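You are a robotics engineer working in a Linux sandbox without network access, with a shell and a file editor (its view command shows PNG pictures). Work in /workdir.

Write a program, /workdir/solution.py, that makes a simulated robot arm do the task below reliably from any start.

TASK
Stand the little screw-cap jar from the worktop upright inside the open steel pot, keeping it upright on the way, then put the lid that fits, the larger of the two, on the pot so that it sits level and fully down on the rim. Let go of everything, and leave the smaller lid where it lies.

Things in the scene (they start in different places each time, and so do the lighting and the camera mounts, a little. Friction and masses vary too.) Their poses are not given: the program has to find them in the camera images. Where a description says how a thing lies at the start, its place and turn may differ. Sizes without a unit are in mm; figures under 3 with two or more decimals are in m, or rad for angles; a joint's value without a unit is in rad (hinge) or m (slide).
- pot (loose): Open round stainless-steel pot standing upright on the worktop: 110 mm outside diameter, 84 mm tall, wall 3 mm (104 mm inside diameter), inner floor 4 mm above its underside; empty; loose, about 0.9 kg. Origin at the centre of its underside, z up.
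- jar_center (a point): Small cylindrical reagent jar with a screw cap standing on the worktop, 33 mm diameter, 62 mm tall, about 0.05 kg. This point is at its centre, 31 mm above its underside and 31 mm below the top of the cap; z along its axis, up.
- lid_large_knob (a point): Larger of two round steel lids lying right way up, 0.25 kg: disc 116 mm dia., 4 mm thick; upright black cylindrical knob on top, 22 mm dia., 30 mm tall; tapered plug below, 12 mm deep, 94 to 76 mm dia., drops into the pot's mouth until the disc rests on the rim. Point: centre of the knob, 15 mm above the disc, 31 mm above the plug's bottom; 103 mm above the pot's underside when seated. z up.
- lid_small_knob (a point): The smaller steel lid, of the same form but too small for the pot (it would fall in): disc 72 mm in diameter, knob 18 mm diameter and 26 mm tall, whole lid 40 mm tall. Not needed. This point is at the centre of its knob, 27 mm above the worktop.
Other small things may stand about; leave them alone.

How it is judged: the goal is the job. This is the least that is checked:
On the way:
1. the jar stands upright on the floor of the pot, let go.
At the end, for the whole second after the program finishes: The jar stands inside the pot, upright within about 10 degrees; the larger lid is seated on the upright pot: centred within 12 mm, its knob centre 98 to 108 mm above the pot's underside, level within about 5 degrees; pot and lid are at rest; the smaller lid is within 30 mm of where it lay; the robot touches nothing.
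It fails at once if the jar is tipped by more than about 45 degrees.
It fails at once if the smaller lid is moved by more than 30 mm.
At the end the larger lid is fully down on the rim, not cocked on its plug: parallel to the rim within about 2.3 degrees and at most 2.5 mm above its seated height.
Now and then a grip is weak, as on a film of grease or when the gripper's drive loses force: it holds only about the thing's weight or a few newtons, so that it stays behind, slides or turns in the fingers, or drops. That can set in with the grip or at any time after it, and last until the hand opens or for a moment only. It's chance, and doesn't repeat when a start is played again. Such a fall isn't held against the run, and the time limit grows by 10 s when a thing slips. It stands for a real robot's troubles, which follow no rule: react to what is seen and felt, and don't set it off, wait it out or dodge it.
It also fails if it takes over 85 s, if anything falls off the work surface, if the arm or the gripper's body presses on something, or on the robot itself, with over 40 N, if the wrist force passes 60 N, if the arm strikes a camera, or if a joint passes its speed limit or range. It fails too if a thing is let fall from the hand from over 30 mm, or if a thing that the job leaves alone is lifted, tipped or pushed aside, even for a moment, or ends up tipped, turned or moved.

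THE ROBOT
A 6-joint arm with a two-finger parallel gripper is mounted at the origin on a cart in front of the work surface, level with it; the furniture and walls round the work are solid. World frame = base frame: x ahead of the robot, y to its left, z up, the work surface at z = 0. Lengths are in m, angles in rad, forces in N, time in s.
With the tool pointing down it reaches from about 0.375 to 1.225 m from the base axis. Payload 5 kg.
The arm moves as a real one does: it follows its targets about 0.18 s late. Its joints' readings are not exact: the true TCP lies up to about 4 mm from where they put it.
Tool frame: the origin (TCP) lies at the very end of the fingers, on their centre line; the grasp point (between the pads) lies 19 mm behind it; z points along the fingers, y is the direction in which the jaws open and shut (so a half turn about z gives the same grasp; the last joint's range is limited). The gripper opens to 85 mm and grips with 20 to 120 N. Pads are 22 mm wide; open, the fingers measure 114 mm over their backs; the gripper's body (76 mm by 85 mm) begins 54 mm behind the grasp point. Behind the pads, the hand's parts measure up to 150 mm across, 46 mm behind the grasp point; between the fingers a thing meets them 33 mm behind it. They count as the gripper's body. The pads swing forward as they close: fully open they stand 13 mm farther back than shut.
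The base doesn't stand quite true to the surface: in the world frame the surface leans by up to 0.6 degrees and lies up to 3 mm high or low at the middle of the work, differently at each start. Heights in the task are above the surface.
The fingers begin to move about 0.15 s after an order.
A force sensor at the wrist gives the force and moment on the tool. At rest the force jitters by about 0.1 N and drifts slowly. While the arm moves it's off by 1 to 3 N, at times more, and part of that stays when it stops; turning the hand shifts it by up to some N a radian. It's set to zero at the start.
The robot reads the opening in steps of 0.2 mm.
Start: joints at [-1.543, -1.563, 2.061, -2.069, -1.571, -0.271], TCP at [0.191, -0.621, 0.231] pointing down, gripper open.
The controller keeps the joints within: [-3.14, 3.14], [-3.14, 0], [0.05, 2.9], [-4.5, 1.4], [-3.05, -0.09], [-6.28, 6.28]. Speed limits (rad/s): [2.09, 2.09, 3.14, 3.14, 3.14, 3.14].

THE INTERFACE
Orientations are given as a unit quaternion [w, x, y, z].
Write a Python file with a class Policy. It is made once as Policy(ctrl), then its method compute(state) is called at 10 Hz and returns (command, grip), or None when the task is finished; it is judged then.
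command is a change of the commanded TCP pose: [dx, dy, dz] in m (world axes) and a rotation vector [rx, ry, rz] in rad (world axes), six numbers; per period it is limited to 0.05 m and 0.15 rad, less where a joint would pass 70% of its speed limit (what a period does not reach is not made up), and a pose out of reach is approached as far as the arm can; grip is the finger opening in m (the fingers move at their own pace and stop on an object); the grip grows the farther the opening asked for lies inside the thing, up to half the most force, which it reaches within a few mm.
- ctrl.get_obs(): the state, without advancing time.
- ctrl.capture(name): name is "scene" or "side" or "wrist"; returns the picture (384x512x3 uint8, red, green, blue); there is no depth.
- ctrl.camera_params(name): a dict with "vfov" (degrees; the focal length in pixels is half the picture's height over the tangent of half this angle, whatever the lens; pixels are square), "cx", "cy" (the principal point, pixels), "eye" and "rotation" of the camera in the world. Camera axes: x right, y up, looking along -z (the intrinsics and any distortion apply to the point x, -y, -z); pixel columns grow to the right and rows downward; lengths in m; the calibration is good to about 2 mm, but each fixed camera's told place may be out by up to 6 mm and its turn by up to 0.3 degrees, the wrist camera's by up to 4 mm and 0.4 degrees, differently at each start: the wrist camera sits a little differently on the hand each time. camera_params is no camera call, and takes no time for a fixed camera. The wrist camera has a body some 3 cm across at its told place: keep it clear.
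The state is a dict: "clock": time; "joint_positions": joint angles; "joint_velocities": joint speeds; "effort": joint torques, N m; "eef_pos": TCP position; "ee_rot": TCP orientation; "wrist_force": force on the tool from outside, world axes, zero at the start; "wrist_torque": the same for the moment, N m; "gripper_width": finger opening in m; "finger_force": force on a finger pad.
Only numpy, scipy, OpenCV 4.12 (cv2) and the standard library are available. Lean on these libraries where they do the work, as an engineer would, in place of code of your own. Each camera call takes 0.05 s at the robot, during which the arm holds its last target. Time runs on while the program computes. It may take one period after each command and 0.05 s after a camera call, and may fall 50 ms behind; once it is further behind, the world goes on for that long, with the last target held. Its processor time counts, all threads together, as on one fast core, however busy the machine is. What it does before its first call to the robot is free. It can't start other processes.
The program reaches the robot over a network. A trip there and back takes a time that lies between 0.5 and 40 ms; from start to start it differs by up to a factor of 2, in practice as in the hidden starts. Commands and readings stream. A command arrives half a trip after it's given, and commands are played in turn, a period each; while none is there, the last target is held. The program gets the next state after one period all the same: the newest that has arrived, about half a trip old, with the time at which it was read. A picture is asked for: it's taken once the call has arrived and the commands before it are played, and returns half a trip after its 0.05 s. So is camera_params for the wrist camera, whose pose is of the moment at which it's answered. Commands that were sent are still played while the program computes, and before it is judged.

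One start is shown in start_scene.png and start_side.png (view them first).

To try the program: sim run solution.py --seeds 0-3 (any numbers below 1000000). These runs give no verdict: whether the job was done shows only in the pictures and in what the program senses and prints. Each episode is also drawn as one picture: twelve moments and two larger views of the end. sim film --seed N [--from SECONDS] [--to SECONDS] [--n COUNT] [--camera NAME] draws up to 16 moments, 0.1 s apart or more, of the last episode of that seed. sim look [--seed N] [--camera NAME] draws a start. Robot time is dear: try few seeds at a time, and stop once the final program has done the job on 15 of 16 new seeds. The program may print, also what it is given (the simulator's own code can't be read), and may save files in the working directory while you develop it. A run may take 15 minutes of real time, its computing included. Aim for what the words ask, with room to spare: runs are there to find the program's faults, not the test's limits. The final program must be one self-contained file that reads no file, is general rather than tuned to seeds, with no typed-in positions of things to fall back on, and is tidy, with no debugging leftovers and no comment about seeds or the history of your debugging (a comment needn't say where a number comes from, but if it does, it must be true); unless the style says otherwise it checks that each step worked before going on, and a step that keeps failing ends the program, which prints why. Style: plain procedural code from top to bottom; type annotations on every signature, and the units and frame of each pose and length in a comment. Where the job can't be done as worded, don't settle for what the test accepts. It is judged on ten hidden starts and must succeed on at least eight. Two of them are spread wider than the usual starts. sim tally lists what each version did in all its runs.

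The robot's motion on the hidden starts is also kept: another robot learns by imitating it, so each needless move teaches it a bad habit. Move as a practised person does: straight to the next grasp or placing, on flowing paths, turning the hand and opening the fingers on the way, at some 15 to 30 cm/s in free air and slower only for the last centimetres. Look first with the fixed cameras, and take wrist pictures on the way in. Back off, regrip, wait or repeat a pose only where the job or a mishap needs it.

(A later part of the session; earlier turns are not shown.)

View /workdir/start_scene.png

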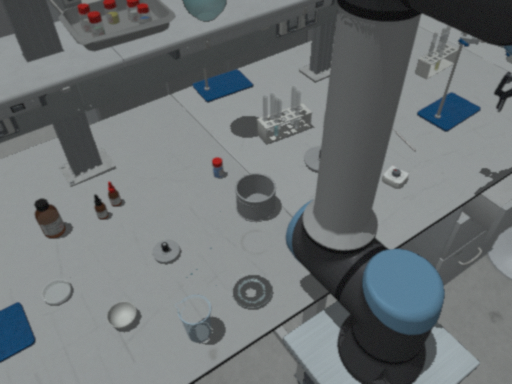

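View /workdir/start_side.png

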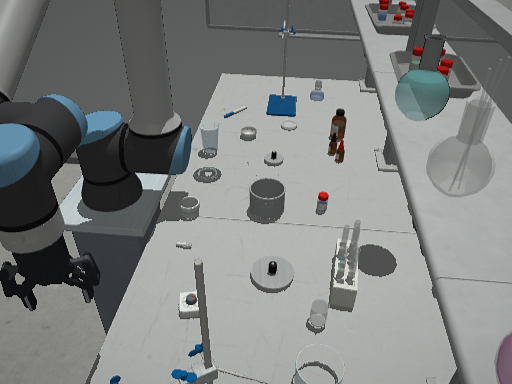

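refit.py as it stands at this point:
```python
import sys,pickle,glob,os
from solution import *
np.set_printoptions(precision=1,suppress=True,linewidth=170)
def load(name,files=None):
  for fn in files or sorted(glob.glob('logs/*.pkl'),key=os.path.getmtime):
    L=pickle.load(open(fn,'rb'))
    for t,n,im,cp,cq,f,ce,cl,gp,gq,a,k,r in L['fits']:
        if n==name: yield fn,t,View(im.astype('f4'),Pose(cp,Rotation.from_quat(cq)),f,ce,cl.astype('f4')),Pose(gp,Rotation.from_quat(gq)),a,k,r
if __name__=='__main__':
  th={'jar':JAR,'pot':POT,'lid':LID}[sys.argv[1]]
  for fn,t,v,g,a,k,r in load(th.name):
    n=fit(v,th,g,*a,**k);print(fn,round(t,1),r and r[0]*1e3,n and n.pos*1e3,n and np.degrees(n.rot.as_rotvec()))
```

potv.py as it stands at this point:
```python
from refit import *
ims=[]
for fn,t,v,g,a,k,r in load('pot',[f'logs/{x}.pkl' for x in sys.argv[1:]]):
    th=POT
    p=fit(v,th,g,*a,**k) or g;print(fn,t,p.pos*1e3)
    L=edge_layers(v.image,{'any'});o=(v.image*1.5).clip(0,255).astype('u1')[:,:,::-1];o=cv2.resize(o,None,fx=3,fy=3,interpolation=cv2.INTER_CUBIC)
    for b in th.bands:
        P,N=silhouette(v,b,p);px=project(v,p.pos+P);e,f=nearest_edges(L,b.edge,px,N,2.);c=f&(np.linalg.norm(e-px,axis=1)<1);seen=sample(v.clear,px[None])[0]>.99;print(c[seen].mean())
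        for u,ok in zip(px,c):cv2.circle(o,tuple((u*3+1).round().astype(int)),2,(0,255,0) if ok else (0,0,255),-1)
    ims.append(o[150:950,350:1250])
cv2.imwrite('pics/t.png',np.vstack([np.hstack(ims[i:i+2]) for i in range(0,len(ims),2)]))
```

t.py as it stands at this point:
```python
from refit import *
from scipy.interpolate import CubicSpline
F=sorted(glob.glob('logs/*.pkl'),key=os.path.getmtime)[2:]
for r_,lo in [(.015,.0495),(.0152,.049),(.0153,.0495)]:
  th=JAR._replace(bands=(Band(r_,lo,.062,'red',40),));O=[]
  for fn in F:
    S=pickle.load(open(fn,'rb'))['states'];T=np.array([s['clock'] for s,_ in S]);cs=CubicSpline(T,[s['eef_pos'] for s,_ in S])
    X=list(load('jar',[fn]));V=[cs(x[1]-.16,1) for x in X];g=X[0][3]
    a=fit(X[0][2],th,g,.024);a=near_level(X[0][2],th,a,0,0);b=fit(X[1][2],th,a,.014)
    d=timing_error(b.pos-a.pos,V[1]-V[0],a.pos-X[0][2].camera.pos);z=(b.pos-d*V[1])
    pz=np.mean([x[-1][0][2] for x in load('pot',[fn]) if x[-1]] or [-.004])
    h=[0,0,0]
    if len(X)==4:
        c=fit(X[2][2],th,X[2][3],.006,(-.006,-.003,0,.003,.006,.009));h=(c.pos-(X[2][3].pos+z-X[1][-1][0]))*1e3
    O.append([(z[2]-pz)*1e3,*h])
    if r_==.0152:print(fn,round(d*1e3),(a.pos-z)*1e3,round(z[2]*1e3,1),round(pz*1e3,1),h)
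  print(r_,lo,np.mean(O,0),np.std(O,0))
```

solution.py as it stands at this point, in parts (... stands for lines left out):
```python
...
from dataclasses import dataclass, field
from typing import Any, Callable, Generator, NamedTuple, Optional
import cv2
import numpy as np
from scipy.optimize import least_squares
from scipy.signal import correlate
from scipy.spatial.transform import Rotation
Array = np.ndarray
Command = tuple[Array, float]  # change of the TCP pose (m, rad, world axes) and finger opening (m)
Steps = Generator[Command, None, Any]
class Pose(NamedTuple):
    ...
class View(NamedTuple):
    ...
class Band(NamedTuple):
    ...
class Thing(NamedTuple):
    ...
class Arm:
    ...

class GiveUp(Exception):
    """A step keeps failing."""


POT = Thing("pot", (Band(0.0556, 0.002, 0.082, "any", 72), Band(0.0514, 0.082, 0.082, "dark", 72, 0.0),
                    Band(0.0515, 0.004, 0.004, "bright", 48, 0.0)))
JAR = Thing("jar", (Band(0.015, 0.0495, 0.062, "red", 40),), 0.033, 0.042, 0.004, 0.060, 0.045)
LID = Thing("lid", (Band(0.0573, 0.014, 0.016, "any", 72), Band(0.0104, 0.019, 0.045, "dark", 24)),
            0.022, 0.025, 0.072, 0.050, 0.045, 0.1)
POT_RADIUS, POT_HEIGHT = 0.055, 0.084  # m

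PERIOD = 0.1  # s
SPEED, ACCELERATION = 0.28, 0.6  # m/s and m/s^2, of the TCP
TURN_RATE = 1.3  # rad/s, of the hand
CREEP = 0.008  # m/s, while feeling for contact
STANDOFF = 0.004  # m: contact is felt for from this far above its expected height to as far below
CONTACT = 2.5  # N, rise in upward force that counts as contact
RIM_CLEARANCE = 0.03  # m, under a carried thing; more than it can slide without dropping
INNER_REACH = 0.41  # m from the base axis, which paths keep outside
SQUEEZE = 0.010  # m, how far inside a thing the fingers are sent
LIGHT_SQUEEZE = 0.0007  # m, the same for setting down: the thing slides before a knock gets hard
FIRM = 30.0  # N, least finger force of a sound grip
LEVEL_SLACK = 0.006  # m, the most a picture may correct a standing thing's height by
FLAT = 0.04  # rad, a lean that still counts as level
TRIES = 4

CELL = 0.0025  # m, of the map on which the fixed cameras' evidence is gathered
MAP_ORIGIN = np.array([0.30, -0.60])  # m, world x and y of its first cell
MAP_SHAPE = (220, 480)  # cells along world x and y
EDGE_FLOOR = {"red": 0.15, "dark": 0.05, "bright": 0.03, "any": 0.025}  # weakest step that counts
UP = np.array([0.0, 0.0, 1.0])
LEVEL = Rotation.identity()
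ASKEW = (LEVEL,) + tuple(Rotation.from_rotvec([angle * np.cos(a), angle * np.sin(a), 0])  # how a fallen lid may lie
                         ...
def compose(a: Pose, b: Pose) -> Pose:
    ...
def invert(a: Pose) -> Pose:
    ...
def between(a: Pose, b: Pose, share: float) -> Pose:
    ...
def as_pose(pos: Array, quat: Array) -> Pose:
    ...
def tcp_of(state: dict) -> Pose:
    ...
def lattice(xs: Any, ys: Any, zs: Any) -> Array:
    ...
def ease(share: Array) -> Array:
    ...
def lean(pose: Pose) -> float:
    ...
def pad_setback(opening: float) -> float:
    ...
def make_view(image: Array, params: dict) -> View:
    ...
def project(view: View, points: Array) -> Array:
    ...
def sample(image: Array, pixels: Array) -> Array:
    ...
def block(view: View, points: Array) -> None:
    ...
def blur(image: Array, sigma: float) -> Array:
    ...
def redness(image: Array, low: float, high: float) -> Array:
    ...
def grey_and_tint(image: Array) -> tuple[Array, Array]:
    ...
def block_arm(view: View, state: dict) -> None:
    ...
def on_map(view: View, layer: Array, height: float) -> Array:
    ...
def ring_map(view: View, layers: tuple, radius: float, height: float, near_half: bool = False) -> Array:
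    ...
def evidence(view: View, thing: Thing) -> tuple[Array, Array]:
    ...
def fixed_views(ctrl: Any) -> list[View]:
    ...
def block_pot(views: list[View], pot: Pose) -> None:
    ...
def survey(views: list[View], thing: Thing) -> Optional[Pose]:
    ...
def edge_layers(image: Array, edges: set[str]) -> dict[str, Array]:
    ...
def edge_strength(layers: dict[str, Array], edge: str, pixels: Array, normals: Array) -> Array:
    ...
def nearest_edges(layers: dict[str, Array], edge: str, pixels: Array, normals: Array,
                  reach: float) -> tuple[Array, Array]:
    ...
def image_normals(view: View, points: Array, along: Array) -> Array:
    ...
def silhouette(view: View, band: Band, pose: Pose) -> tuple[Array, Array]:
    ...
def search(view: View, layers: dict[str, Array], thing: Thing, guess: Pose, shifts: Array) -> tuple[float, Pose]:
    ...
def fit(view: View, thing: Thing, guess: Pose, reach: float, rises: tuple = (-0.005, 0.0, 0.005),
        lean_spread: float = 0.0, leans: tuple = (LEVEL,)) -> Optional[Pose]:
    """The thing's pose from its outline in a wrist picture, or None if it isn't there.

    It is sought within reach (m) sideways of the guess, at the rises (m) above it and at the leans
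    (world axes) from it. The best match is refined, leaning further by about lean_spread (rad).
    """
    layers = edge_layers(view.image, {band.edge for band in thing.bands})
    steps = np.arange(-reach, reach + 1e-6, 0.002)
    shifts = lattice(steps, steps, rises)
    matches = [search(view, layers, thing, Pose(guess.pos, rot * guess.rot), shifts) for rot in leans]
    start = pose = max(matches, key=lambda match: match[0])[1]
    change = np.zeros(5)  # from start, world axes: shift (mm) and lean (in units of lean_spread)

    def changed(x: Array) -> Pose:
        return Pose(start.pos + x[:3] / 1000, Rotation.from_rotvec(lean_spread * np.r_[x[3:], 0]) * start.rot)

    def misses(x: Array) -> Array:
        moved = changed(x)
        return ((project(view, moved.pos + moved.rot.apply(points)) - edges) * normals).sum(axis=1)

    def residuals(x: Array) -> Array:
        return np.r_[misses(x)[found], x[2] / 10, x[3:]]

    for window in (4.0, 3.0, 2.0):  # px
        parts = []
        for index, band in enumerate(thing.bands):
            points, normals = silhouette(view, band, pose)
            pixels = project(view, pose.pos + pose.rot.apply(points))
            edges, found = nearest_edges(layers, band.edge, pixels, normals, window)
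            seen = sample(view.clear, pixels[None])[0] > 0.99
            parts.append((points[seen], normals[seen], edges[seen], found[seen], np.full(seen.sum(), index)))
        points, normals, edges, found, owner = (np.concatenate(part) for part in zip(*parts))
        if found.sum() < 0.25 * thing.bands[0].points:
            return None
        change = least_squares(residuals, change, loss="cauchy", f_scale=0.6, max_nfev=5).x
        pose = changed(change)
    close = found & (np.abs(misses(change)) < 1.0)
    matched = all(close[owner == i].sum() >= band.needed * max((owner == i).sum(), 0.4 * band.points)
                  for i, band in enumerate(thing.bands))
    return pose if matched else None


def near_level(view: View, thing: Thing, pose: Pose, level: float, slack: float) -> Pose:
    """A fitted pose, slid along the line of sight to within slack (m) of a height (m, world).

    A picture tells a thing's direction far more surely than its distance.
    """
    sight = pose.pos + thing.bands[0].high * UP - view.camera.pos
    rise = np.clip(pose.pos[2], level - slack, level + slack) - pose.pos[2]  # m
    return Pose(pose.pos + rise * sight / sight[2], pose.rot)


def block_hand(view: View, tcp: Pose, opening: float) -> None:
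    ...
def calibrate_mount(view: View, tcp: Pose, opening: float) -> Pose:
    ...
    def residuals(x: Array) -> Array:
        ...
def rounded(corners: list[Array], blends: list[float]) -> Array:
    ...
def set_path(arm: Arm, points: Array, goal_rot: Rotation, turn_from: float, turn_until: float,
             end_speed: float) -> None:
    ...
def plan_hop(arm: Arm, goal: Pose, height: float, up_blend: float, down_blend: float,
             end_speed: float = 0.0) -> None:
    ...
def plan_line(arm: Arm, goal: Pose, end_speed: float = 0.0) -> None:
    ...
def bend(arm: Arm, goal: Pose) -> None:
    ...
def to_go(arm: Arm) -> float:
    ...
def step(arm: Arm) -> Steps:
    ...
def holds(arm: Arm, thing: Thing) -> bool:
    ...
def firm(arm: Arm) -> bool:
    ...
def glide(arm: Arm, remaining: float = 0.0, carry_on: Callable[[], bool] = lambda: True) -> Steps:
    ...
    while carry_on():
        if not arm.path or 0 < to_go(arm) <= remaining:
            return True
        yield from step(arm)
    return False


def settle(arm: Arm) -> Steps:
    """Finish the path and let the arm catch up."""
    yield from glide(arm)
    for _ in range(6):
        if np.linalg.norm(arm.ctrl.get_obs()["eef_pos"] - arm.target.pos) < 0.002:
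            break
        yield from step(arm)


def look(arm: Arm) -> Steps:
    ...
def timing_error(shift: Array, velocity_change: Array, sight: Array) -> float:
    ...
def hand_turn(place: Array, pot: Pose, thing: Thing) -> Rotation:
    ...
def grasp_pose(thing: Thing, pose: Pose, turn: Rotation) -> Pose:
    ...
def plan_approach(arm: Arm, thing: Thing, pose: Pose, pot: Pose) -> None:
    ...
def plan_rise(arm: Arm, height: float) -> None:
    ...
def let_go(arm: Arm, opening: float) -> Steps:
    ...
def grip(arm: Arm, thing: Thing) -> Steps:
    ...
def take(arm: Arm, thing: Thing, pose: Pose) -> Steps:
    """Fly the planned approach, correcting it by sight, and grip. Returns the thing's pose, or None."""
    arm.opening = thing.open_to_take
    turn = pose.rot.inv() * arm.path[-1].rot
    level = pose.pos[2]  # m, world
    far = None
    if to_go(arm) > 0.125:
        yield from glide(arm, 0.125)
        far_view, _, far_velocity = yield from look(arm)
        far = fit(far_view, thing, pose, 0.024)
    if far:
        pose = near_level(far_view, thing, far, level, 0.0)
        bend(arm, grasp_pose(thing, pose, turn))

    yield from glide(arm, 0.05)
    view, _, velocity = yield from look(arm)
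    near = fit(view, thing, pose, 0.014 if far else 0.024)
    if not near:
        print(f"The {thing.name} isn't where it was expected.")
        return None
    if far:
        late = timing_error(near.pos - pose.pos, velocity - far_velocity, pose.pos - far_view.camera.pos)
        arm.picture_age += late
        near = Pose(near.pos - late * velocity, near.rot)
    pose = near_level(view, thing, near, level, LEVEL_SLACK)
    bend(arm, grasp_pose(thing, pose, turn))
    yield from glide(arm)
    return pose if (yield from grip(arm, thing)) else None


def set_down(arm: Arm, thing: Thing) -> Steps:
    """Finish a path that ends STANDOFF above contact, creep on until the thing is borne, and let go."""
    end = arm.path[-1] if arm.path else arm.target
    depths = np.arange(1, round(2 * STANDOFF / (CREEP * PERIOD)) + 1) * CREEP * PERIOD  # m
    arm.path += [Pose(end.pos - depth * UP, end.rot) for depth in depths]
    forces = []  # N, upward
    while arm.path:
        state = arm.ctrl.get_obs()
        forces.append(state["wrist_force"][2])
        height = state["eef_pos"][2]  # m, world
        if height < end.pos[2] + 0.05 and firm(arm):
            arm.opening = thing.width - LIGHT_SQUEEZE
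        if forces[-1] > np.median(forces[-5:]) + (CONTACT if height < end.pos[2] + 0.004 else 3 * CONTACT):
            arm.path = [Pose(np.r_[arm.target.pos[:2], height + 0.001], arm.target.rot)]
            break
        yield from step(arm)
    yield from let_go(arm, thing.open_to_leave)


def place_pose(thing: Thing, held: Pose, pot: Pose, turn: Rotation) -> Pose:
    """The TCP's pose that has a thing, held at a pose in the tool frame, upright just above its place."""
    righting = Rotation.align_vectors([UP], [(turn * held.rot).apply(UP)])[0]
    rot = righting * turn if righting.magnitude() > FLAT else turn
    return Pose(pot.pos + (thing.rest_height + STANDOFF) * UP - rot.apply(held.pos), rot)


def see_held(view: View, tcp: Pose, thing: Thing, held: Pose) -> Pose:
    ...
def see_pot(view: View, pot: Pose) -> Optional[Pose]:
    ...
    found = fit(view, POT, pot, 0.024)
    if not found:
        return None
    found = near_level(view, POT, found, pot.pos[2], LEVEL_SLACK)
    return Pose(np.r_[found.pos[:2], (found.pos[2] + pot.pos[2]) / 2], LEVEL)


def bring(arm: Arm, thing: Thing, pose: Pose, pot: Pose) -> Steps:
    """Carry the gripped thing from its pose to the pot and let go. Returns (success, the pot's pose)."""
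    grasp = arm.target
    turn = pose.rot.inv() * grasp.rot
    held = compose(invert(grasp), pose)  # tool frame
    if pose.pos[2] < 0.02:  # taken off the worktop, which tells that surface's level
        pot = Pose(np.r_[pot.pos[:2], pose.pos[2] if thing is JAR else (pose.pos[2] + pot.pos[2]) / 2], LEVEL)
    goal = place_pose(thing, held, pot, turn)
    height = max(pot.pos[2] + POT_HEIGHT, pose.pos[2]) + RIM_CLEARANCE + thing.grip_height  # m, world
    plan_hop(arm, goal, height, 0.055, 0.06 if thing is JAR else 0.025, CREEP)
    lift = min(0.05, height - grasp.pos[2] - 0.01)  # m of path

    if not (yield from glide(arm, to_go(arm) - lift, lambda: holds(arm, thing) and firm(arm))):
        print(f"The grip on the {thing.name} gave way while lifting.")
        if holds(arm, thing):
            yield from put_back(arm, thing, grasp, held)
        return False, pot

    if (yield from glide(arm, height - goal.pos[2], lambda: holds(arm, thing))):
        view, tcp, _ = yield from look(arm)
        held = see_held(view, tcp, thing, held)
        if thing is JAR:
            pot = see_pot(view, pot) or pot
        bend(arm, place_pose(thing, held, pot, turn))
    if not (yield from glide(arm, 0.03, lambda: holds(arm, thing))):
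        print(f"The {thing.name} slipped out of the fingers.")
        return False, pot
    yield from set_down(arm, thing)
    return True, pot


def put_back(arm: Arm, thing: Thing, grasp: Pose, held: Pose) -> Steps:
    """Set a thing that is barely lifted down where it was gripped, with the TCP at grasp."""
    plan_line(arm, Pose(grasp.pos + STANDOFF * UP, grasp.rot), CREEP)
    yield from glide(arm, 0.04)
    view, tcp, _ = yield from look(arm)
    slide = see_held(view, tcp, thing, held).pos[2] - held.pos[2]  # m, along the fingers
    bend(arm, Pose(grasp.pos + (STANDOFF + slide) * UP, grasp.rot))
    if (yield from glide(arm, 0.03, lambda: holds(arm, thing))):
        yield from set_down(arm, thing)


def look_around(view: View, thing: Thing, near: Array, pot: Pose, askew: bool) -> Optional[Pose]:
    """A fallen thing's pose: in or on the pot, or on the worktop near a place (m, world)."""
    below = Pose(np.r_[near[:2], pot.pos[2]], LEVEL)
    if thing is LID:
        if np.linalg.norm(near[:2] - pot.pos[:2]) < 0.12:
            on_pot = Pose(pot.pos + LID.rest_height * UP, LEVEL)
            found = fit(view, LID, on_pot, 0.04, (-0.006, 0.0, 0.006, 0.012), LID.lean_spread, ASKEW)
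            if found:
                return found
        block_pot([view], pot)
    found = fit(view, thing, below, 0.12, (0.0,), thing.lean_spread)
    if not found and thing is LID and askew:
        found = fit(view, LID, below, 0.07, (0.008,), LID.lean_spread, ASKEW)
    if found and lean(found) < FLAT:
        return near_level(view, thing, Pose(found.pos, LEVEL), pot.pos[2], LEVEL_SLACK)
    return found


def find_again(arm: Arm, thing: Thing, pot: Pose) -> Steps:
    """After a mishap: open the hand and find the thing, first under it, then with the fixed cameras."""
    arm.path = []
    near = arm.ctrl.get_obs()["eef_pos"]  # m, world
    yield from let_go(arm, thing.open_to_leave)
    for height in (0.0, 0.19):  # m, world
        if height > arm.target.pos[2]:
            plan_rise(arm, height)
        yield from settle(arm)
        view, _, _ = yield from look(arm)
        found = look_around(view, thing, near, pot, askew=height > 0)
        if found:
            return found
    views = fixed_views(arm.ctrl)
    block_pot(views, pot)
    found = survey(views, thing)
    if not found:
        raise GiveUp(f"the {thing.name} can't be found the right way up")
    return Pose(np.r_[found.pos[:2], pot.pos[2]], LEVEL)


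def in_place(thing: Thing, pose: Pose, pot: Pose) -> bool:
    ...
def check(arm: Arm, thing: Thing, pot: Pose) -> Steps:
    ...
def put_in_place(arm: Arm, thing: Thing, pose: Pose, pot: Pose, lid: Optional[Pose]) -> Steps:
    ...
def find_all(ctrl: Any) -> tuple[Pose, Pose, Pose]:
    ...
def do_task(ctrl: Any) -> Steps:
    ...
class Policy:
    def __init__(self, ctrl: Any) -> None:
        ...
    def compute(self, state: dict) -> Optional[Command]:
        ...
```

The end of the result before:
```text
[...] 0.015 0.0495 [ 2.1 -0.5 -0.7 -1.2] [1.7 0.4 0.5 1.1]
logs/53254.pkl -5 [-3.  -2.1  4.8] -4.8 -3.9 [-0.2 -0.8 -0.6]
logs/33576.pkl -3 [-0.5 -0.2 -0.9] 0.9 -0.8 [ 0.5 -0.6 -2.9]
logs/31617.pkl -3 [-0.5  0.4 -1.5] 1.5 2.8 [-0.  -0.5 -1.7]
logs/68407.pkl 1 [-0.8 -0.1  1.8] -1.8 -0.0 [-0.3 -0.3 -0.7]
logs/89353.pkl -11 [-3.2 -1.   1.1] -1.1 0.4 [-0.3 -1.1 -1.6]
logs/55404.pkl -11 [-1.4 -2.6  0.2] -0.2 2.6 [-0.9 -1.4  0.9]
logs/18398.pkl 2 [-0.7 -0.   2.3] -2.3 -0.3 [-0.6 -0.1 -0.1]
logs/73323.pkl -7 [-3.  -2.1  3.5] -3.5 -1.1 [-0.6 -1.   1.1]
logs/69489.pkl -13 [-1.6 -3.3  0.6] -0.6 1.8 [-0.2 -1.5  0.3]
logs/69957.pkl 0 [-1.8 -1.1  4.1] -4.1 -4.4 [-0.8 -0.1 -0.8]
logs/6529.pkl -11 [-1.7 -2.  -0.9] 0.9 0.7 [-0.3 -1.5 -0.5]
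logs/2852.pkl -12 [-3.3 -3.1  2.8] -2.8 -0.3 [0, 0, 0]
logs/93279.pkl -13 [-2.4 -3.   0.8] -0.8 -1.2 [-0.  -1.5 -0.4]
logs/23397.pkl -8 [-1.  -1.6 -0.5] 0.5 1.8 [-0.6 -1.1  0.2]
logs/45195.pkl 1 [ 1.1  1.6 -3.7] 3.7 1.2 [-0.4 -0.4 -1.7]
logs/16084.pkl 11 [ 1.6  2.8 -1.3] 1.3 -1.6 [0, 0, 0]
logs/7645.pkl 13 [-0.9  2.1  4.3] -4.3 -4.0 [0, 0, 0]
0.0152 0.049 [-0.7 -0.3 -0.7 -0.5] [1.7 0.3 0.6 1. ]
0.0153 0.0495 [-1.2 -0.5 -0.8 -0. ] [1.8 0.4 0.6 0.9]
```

```bash
cd /workdir; python3 - <<'E'
s=open('solution.py').read()
def rep(a,b):
    global s
    assert s.count(a)==1,a
    s=s.replace(a,b)
rep('Band(0.015, 0.0495, 0.062,','Band(0.0152, 0.049, 0.062,')
rep('''def settle(arm''','''def halt(arm: Arm) -> None:
    """Drop the rest of the path, and take back any descent that the arm has yet to make."""
    lag = arm.ctrl.get_obs()["eef_pos"][2] + 0.001 - arm.target.pos[2]  # m
    arm.path = [Pose(arm.target.pos + np.clip(lag, 0, 0.045) * UP, arm.target.rot)]


def settle(arm''')
a=s.index('def set_down');b=s.index('def place_pose')
s=s[:a]+'''def set_down(arm: Arm, thing: Thing) -> Steps:
    """Finish a path that ends STANDOFF above contact, creep on until the thing is borne, and let go."""
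    end = arm.path[-1] if arm.path else arm.target
    depths = np.arange(1, round(2 * STANDOFF / (CREEP * PERIOD)) + 1) * CREEP * PERIOD  # m
    arm.path += [Pose(end.pos - depth * UP, end.rot) for depth in depths]
    forces = []  # N, upward
    while arm.path:
        state = arm.ctrl.get_obs()
        above = state["eef_pos"][2] - end.pos[2]  # m
        if above < 0.05 and firm(arm):
            arm.opening = thing.width - LIGHT_SQUEEZE
        forces.append(state["wrist_force"][2])
        threshold = CONTACT if above < 0.004 else 3 * CONTACT  # the sensor errs more at speed
        if forces[-1] > np.median(forces[-5:]) + threshold or state["finger_force"] < SLACK:
            halt(arm)
            break
        yield from step(arm)
    yield from let_go(arm, thing.open_to_leave)


'''+s[b:]
rep("LEVEL_SLACK = 0.006 ","SLACK = 0.2  # N, finger force below which the pads hold nothing\nHEIGHT_LEEWAY = 0.006 ")
s=s.replace("LEVEL_SLACK","HEIGHT_LEEWAY").replace("level: float, slack: float","level: float, leeway: float").replace("within slack (m)","within leeway (m)").replace("level - slack, level + slack","level - leeway, level + leeway")
a=s.index('def put_back');b=s.index('def look_around')
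put='''def put_back(arm: Arm, thing: Thing, grasp: Pose, held: Pose) -> Steps:
    """Stop lifting and, if the thing is still held, set it down where the TCP gripped it at grasp."""
    halt(arm)
    for _ in range(3):
        yield from step(arm)
    if not holds(arm, thing):
        return
    view, tcp, _ = yield from look(arm)
    slide = see_held(view, tcp, thing, held).pos[2] - held.pos[2]  # m, along the fingers
    plan_line(arm, Pose(grasp.pos + (STANDOFF + slide) * UP, grasp.rot), CREEP)
    if (yield from glide(arm, 0.03, lambda: holds(arm, thing))):
        yield from set_down(arm, thing)


'''
s=s[:a]+s[b:]
rep("def bring(",put+"def bring(")
rep('''        if holds(arm, thing):
            yield from put_back(arm, thing, grasp, held)''','''        yield from put_back(arm, thing, grasp, held)''')
rep('''    arm.path = []
    near =''','''    halt(arm)
    near =''')
open('solution.py','w').write(s)
E
cat > t.py <<'E'
# negative/positive test of the recovery search on every logged wrist picture
from refit import *
import time
from multiprocessing import Pool
def job(fn):
    cv2.setNumThreads(1)
    pots=[x for x in load('pot',[fn]) if x[-1]]
    lids=[x for x in load('lid',[fn]) if x[-1]]
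    if not pots or not lids: return ''
    pot=Pose(pots[-1][-1][0],LEVEL);o=fn+f' pot {pot.pos*1e3} lid {lids[1][-1][0]*1e3}\n'
    for name,idx in(('jar',(0,2,3)),('lid',(0,1,-1))):
        X=list(load(name,[fn]))
        for i in idx:
            _,t,v,g,a,k,r=X[i];near=v.camera.pos+[.085,.017,0]
            p=look_around(v,LID,near,pot,True)
            if p: o+=f'    {name}{i} {p.pos*1e3} {np.degrees(lean(p)):.1f}'
            elif name=='lid': o+=f'    {name}{i} MISSED'
    return o
if __name__=='__main__':
  with Pool(4) as P:
    for o in P.map(job,sorted(glob.glob('logs/*.pkl'),key=os.path.getmtime)[2:]): print(o)
E
OMP_NUM_THREADS=1 python3 t.py
```

```text
logs/53254.pkl pot [449.7 -37.2  -3.9] lid [554.1  57.3  -5. ]
    lid0 [552.2  56.8  -2.5] 0.0    lid1 [553.2  57.   -2.8] 0.0    lid-1 [449.8 -37.7  66.6] 0.7
logs/33576.pkl pot [554.4 -76.5  -1.6] lid [ 571.7 -282.2   -8.5]
    lid0 [ 568.5 -281.6   -2.5] 0.0    lid1 [ 568.3 -282.5   -2.4] 0.0    lid-1 [553.6 -76.7  68.4] 0.5
logs/31617.pkl pot [437.1 -62.8   2.3] lid [534.3 257.9  -0.9]
    lid0 [531.7 255.    2.5] 0.0    lid1 [533.1 257.6   2.2] 0.0    lid-1 [437.  -62.9  73.4] 0.2
logs/68407.pkl pot [460.1  64.4   0.2] lid [ 596.7 -208.    -6.9]
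    jar0 [ 595.9 -206.4   -4.1] 0.0    lid0 [ 594.8 -207.8   -2.5] 0.0    lid1 [ 595.4 -208.    -4. ] 0.0    lid-1 [460.1  64.2  68.9] 0.6
logs/89353.pkl pot [459.5  40.7  -0.5] lid [675.5  -5.7   2.7]
    jar2 [469.4  43.5  67.5] 23.3    lid0 [672.5  -4.4   3.6] 0.0    lid1 [675.7  -5.6   2.2] 0.0    lid-1 [459.8  40.6  71.6] 0.6
logs/55404.pkl pot [441.5  -7.8   2.2] lid [ 553.6 -399.2    1.6]
    lid0 [ 553.1 -397.8    2.7] 0.0    lid1 [ 553.5 -399.2    1.7] 0.0    lid-1 [442.2  -8.3  73. ] 0.4
logs/18398.pkl pot [468.8  48.7  -0.2] lid [ 596.6 -216.1   -4.1]
    jar0 [ 598.  -214.5   -6.2] 0.0    lid0 [ 594.8 -216.1   -0.6] 0.0    lid1 [ 594.5 -216.4   -0.5] 0.0    lid-1 [469.9  49.   69.6] 0.2
logs/73323.pkl pot [494.  -28.8  -2.3] lid [646. 214.  -3.]
    lid0 [646.9 214.4  -6.6] 0.0    lid1 [645.6 213.8  -2.5] 0.0    lid-1 [493.8 -29.   69.7] 0.8
logs/69489.pkl pot [433.    9.1   1.2] lid [ 475.2 -273.7    0.6]
    lid0 [ 475.7 -273.     0.2] 0.0    lid1 [ 474.9 -273.6    0.9] 0.0    lid-1 [433.5   8.9  71.5] 0.5
logs/69957.pkl pot [421.4  47.7  -3.4] lid [599.   30.1  -6.5]
    lid0 [600.4  30.8  -7.9] 0.0    lid1 [599.4  30.   -6.5] 0.0    lid-1 [422.3  48.5  64.3] 0.7
logs/6529.pkl pot [475.2 121.8   0.3] lid [422.6 306.4  -5.4]
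    lid0 [422.2 307.   -5.7] 0.0    lid1 [423.  306.3  -5.6] 0.0    lid-1 [478.2 121.9  68. ] 1.1
logs/2852.pkl pot [521.1  56.7  -0.2] lid [539.6 327.2   0.3]
    lid0 [540.2 326.8  -3.5] 0.0    lid1 [539.4 327.3   0.7] 0.0    lid-1 [521.8  56.3  70.8] 0.7
logs/93279.pkl pot [542.6  24.7  -2.3] lid [ 582.2 -146.     0.2]
    jar0 [ 582.  -148.4    0.6] 0.0    lid0 [ 582.1 -145.2    0.4] 0.0    lid1 [ 582.3 -146.     0.2] 0.0    lid-1 [544.7  26.7  70.4] 0.5
logs/23397.pkl pot [518.1 -27.1   0.5] lid [555.5 121.7   2.2]
    lid0 [554.9 120.8   3. ] 0.0    lid1 [555.5 121.7   2.3] 0.0    lid-1 [517.6 -27.3  73.2] 0.0
logs/45195.pkl pot [543.  -62.4   1.6] lid [603.1 187.5   1.4]
    jar0 [606.  189.5  -2. ] 0.0    lid0 [603.  187.9   3.1] 0.0    lid1 [603.3 187.6   1.1] 0.0    lid-1 [544.  -62.7  71.1] 0.6
logs/16084.pkl pot [454.5  43.2  -1.6] lid [472.5 326.9   1.2]
    lid0 [472.  328.1   1.2] 0.0    lid1 [472.7 327.    0.7] 0.0    lid-1 [454.7  43.   70.3] 0.1
```

```bash
cd /workdir; cat > t2.py <<'E'
from refit import *
src=open('solution.py').read().replace("    return pose if matched else None","    SH.append([close[owner == i].sum()/max((owner == i).sum(), 0.4 * band.points) for i, band in enumerate(thing.bands)])\n    return pose if matched else None")
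import types;M=types.ModuleType('m');sys.modules['m']=M;M.SH=[];exec(src,M.__dict__)
F=sorted(glob.glob('logs/*.pkl'),key=os.path.getmtime)
np.set_printoptions(precision=2)
for name,th in (('lid',M.LID),('pot',M.POT),('jar',M.JAR)):
    M.SH.clear()
    for fn,t,v,g,a,k,r in load(name,F):
        if r or name=='pot':
            p=M.fit(v,th,g,*a,**k)
            if not p: print('fail',fn,t,M.SH[-1])
    A=np.array(M.SH);print(name,len(A),np.sort(A,0)[:12].T)
_,t,v,g,a,k,r=list(load('jar',['logs/89353.pkl']))[2]
M.look_around(v,M.LID,v.camera.pos+[.085,.017,0],Pose(np.array([.4595,.0407,-.0005]),LEVEL),True);print(M.SH[-1])
E
python3 t2.py; python3 potv.py 16084
```

View /workdir/pics/t.png

```text
lid 82 [[0.46 0.58 0.72 0.72 0.77 0.78 0.8  0.8  0.81 0.82 0.83 0.83]
 [0.5  0.79 0.92 0.92 0.92 0.92 0.96 0.96 0.96 0.96 1.   1.  ]]
fail logs/16084.pkl 8.8833 [np.float64(0.3611111111111111), np.float64(0.625), np.float64(0.7291666666666666)]
pot 36 [[0.36 0.49 0.57 0.65 0.69 0.74 0.75 0.76 0.78 0.78 0.78 0.79]
 [0.16 0.19 0.38 0.49 0.5  0.51 0.54 0.57 0.58 0.59 0.6  0.62]
 [0.27 0.32 0.35 0.39 0.44 0.45 0.46 0.46 0.46 0.48 0.5  0.5 ]]
jar 82 [[0.86 0.91 0.94 0.97 0.97 1.   1.   1.   1.   1.   1.   1.  ]]
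[np.float64(0.2765957446808511), np.float64(0.5)]
logs/16084.pkl 8.8833 [457.5  40.    1.1]
0.3472222222222222
0.16666666666666666
0.20833333333333334
logs/16084.pkl 11.4417 [454.5  43.2  -1.6]
0.673469387755102
0.7
0.36363636363636365
```

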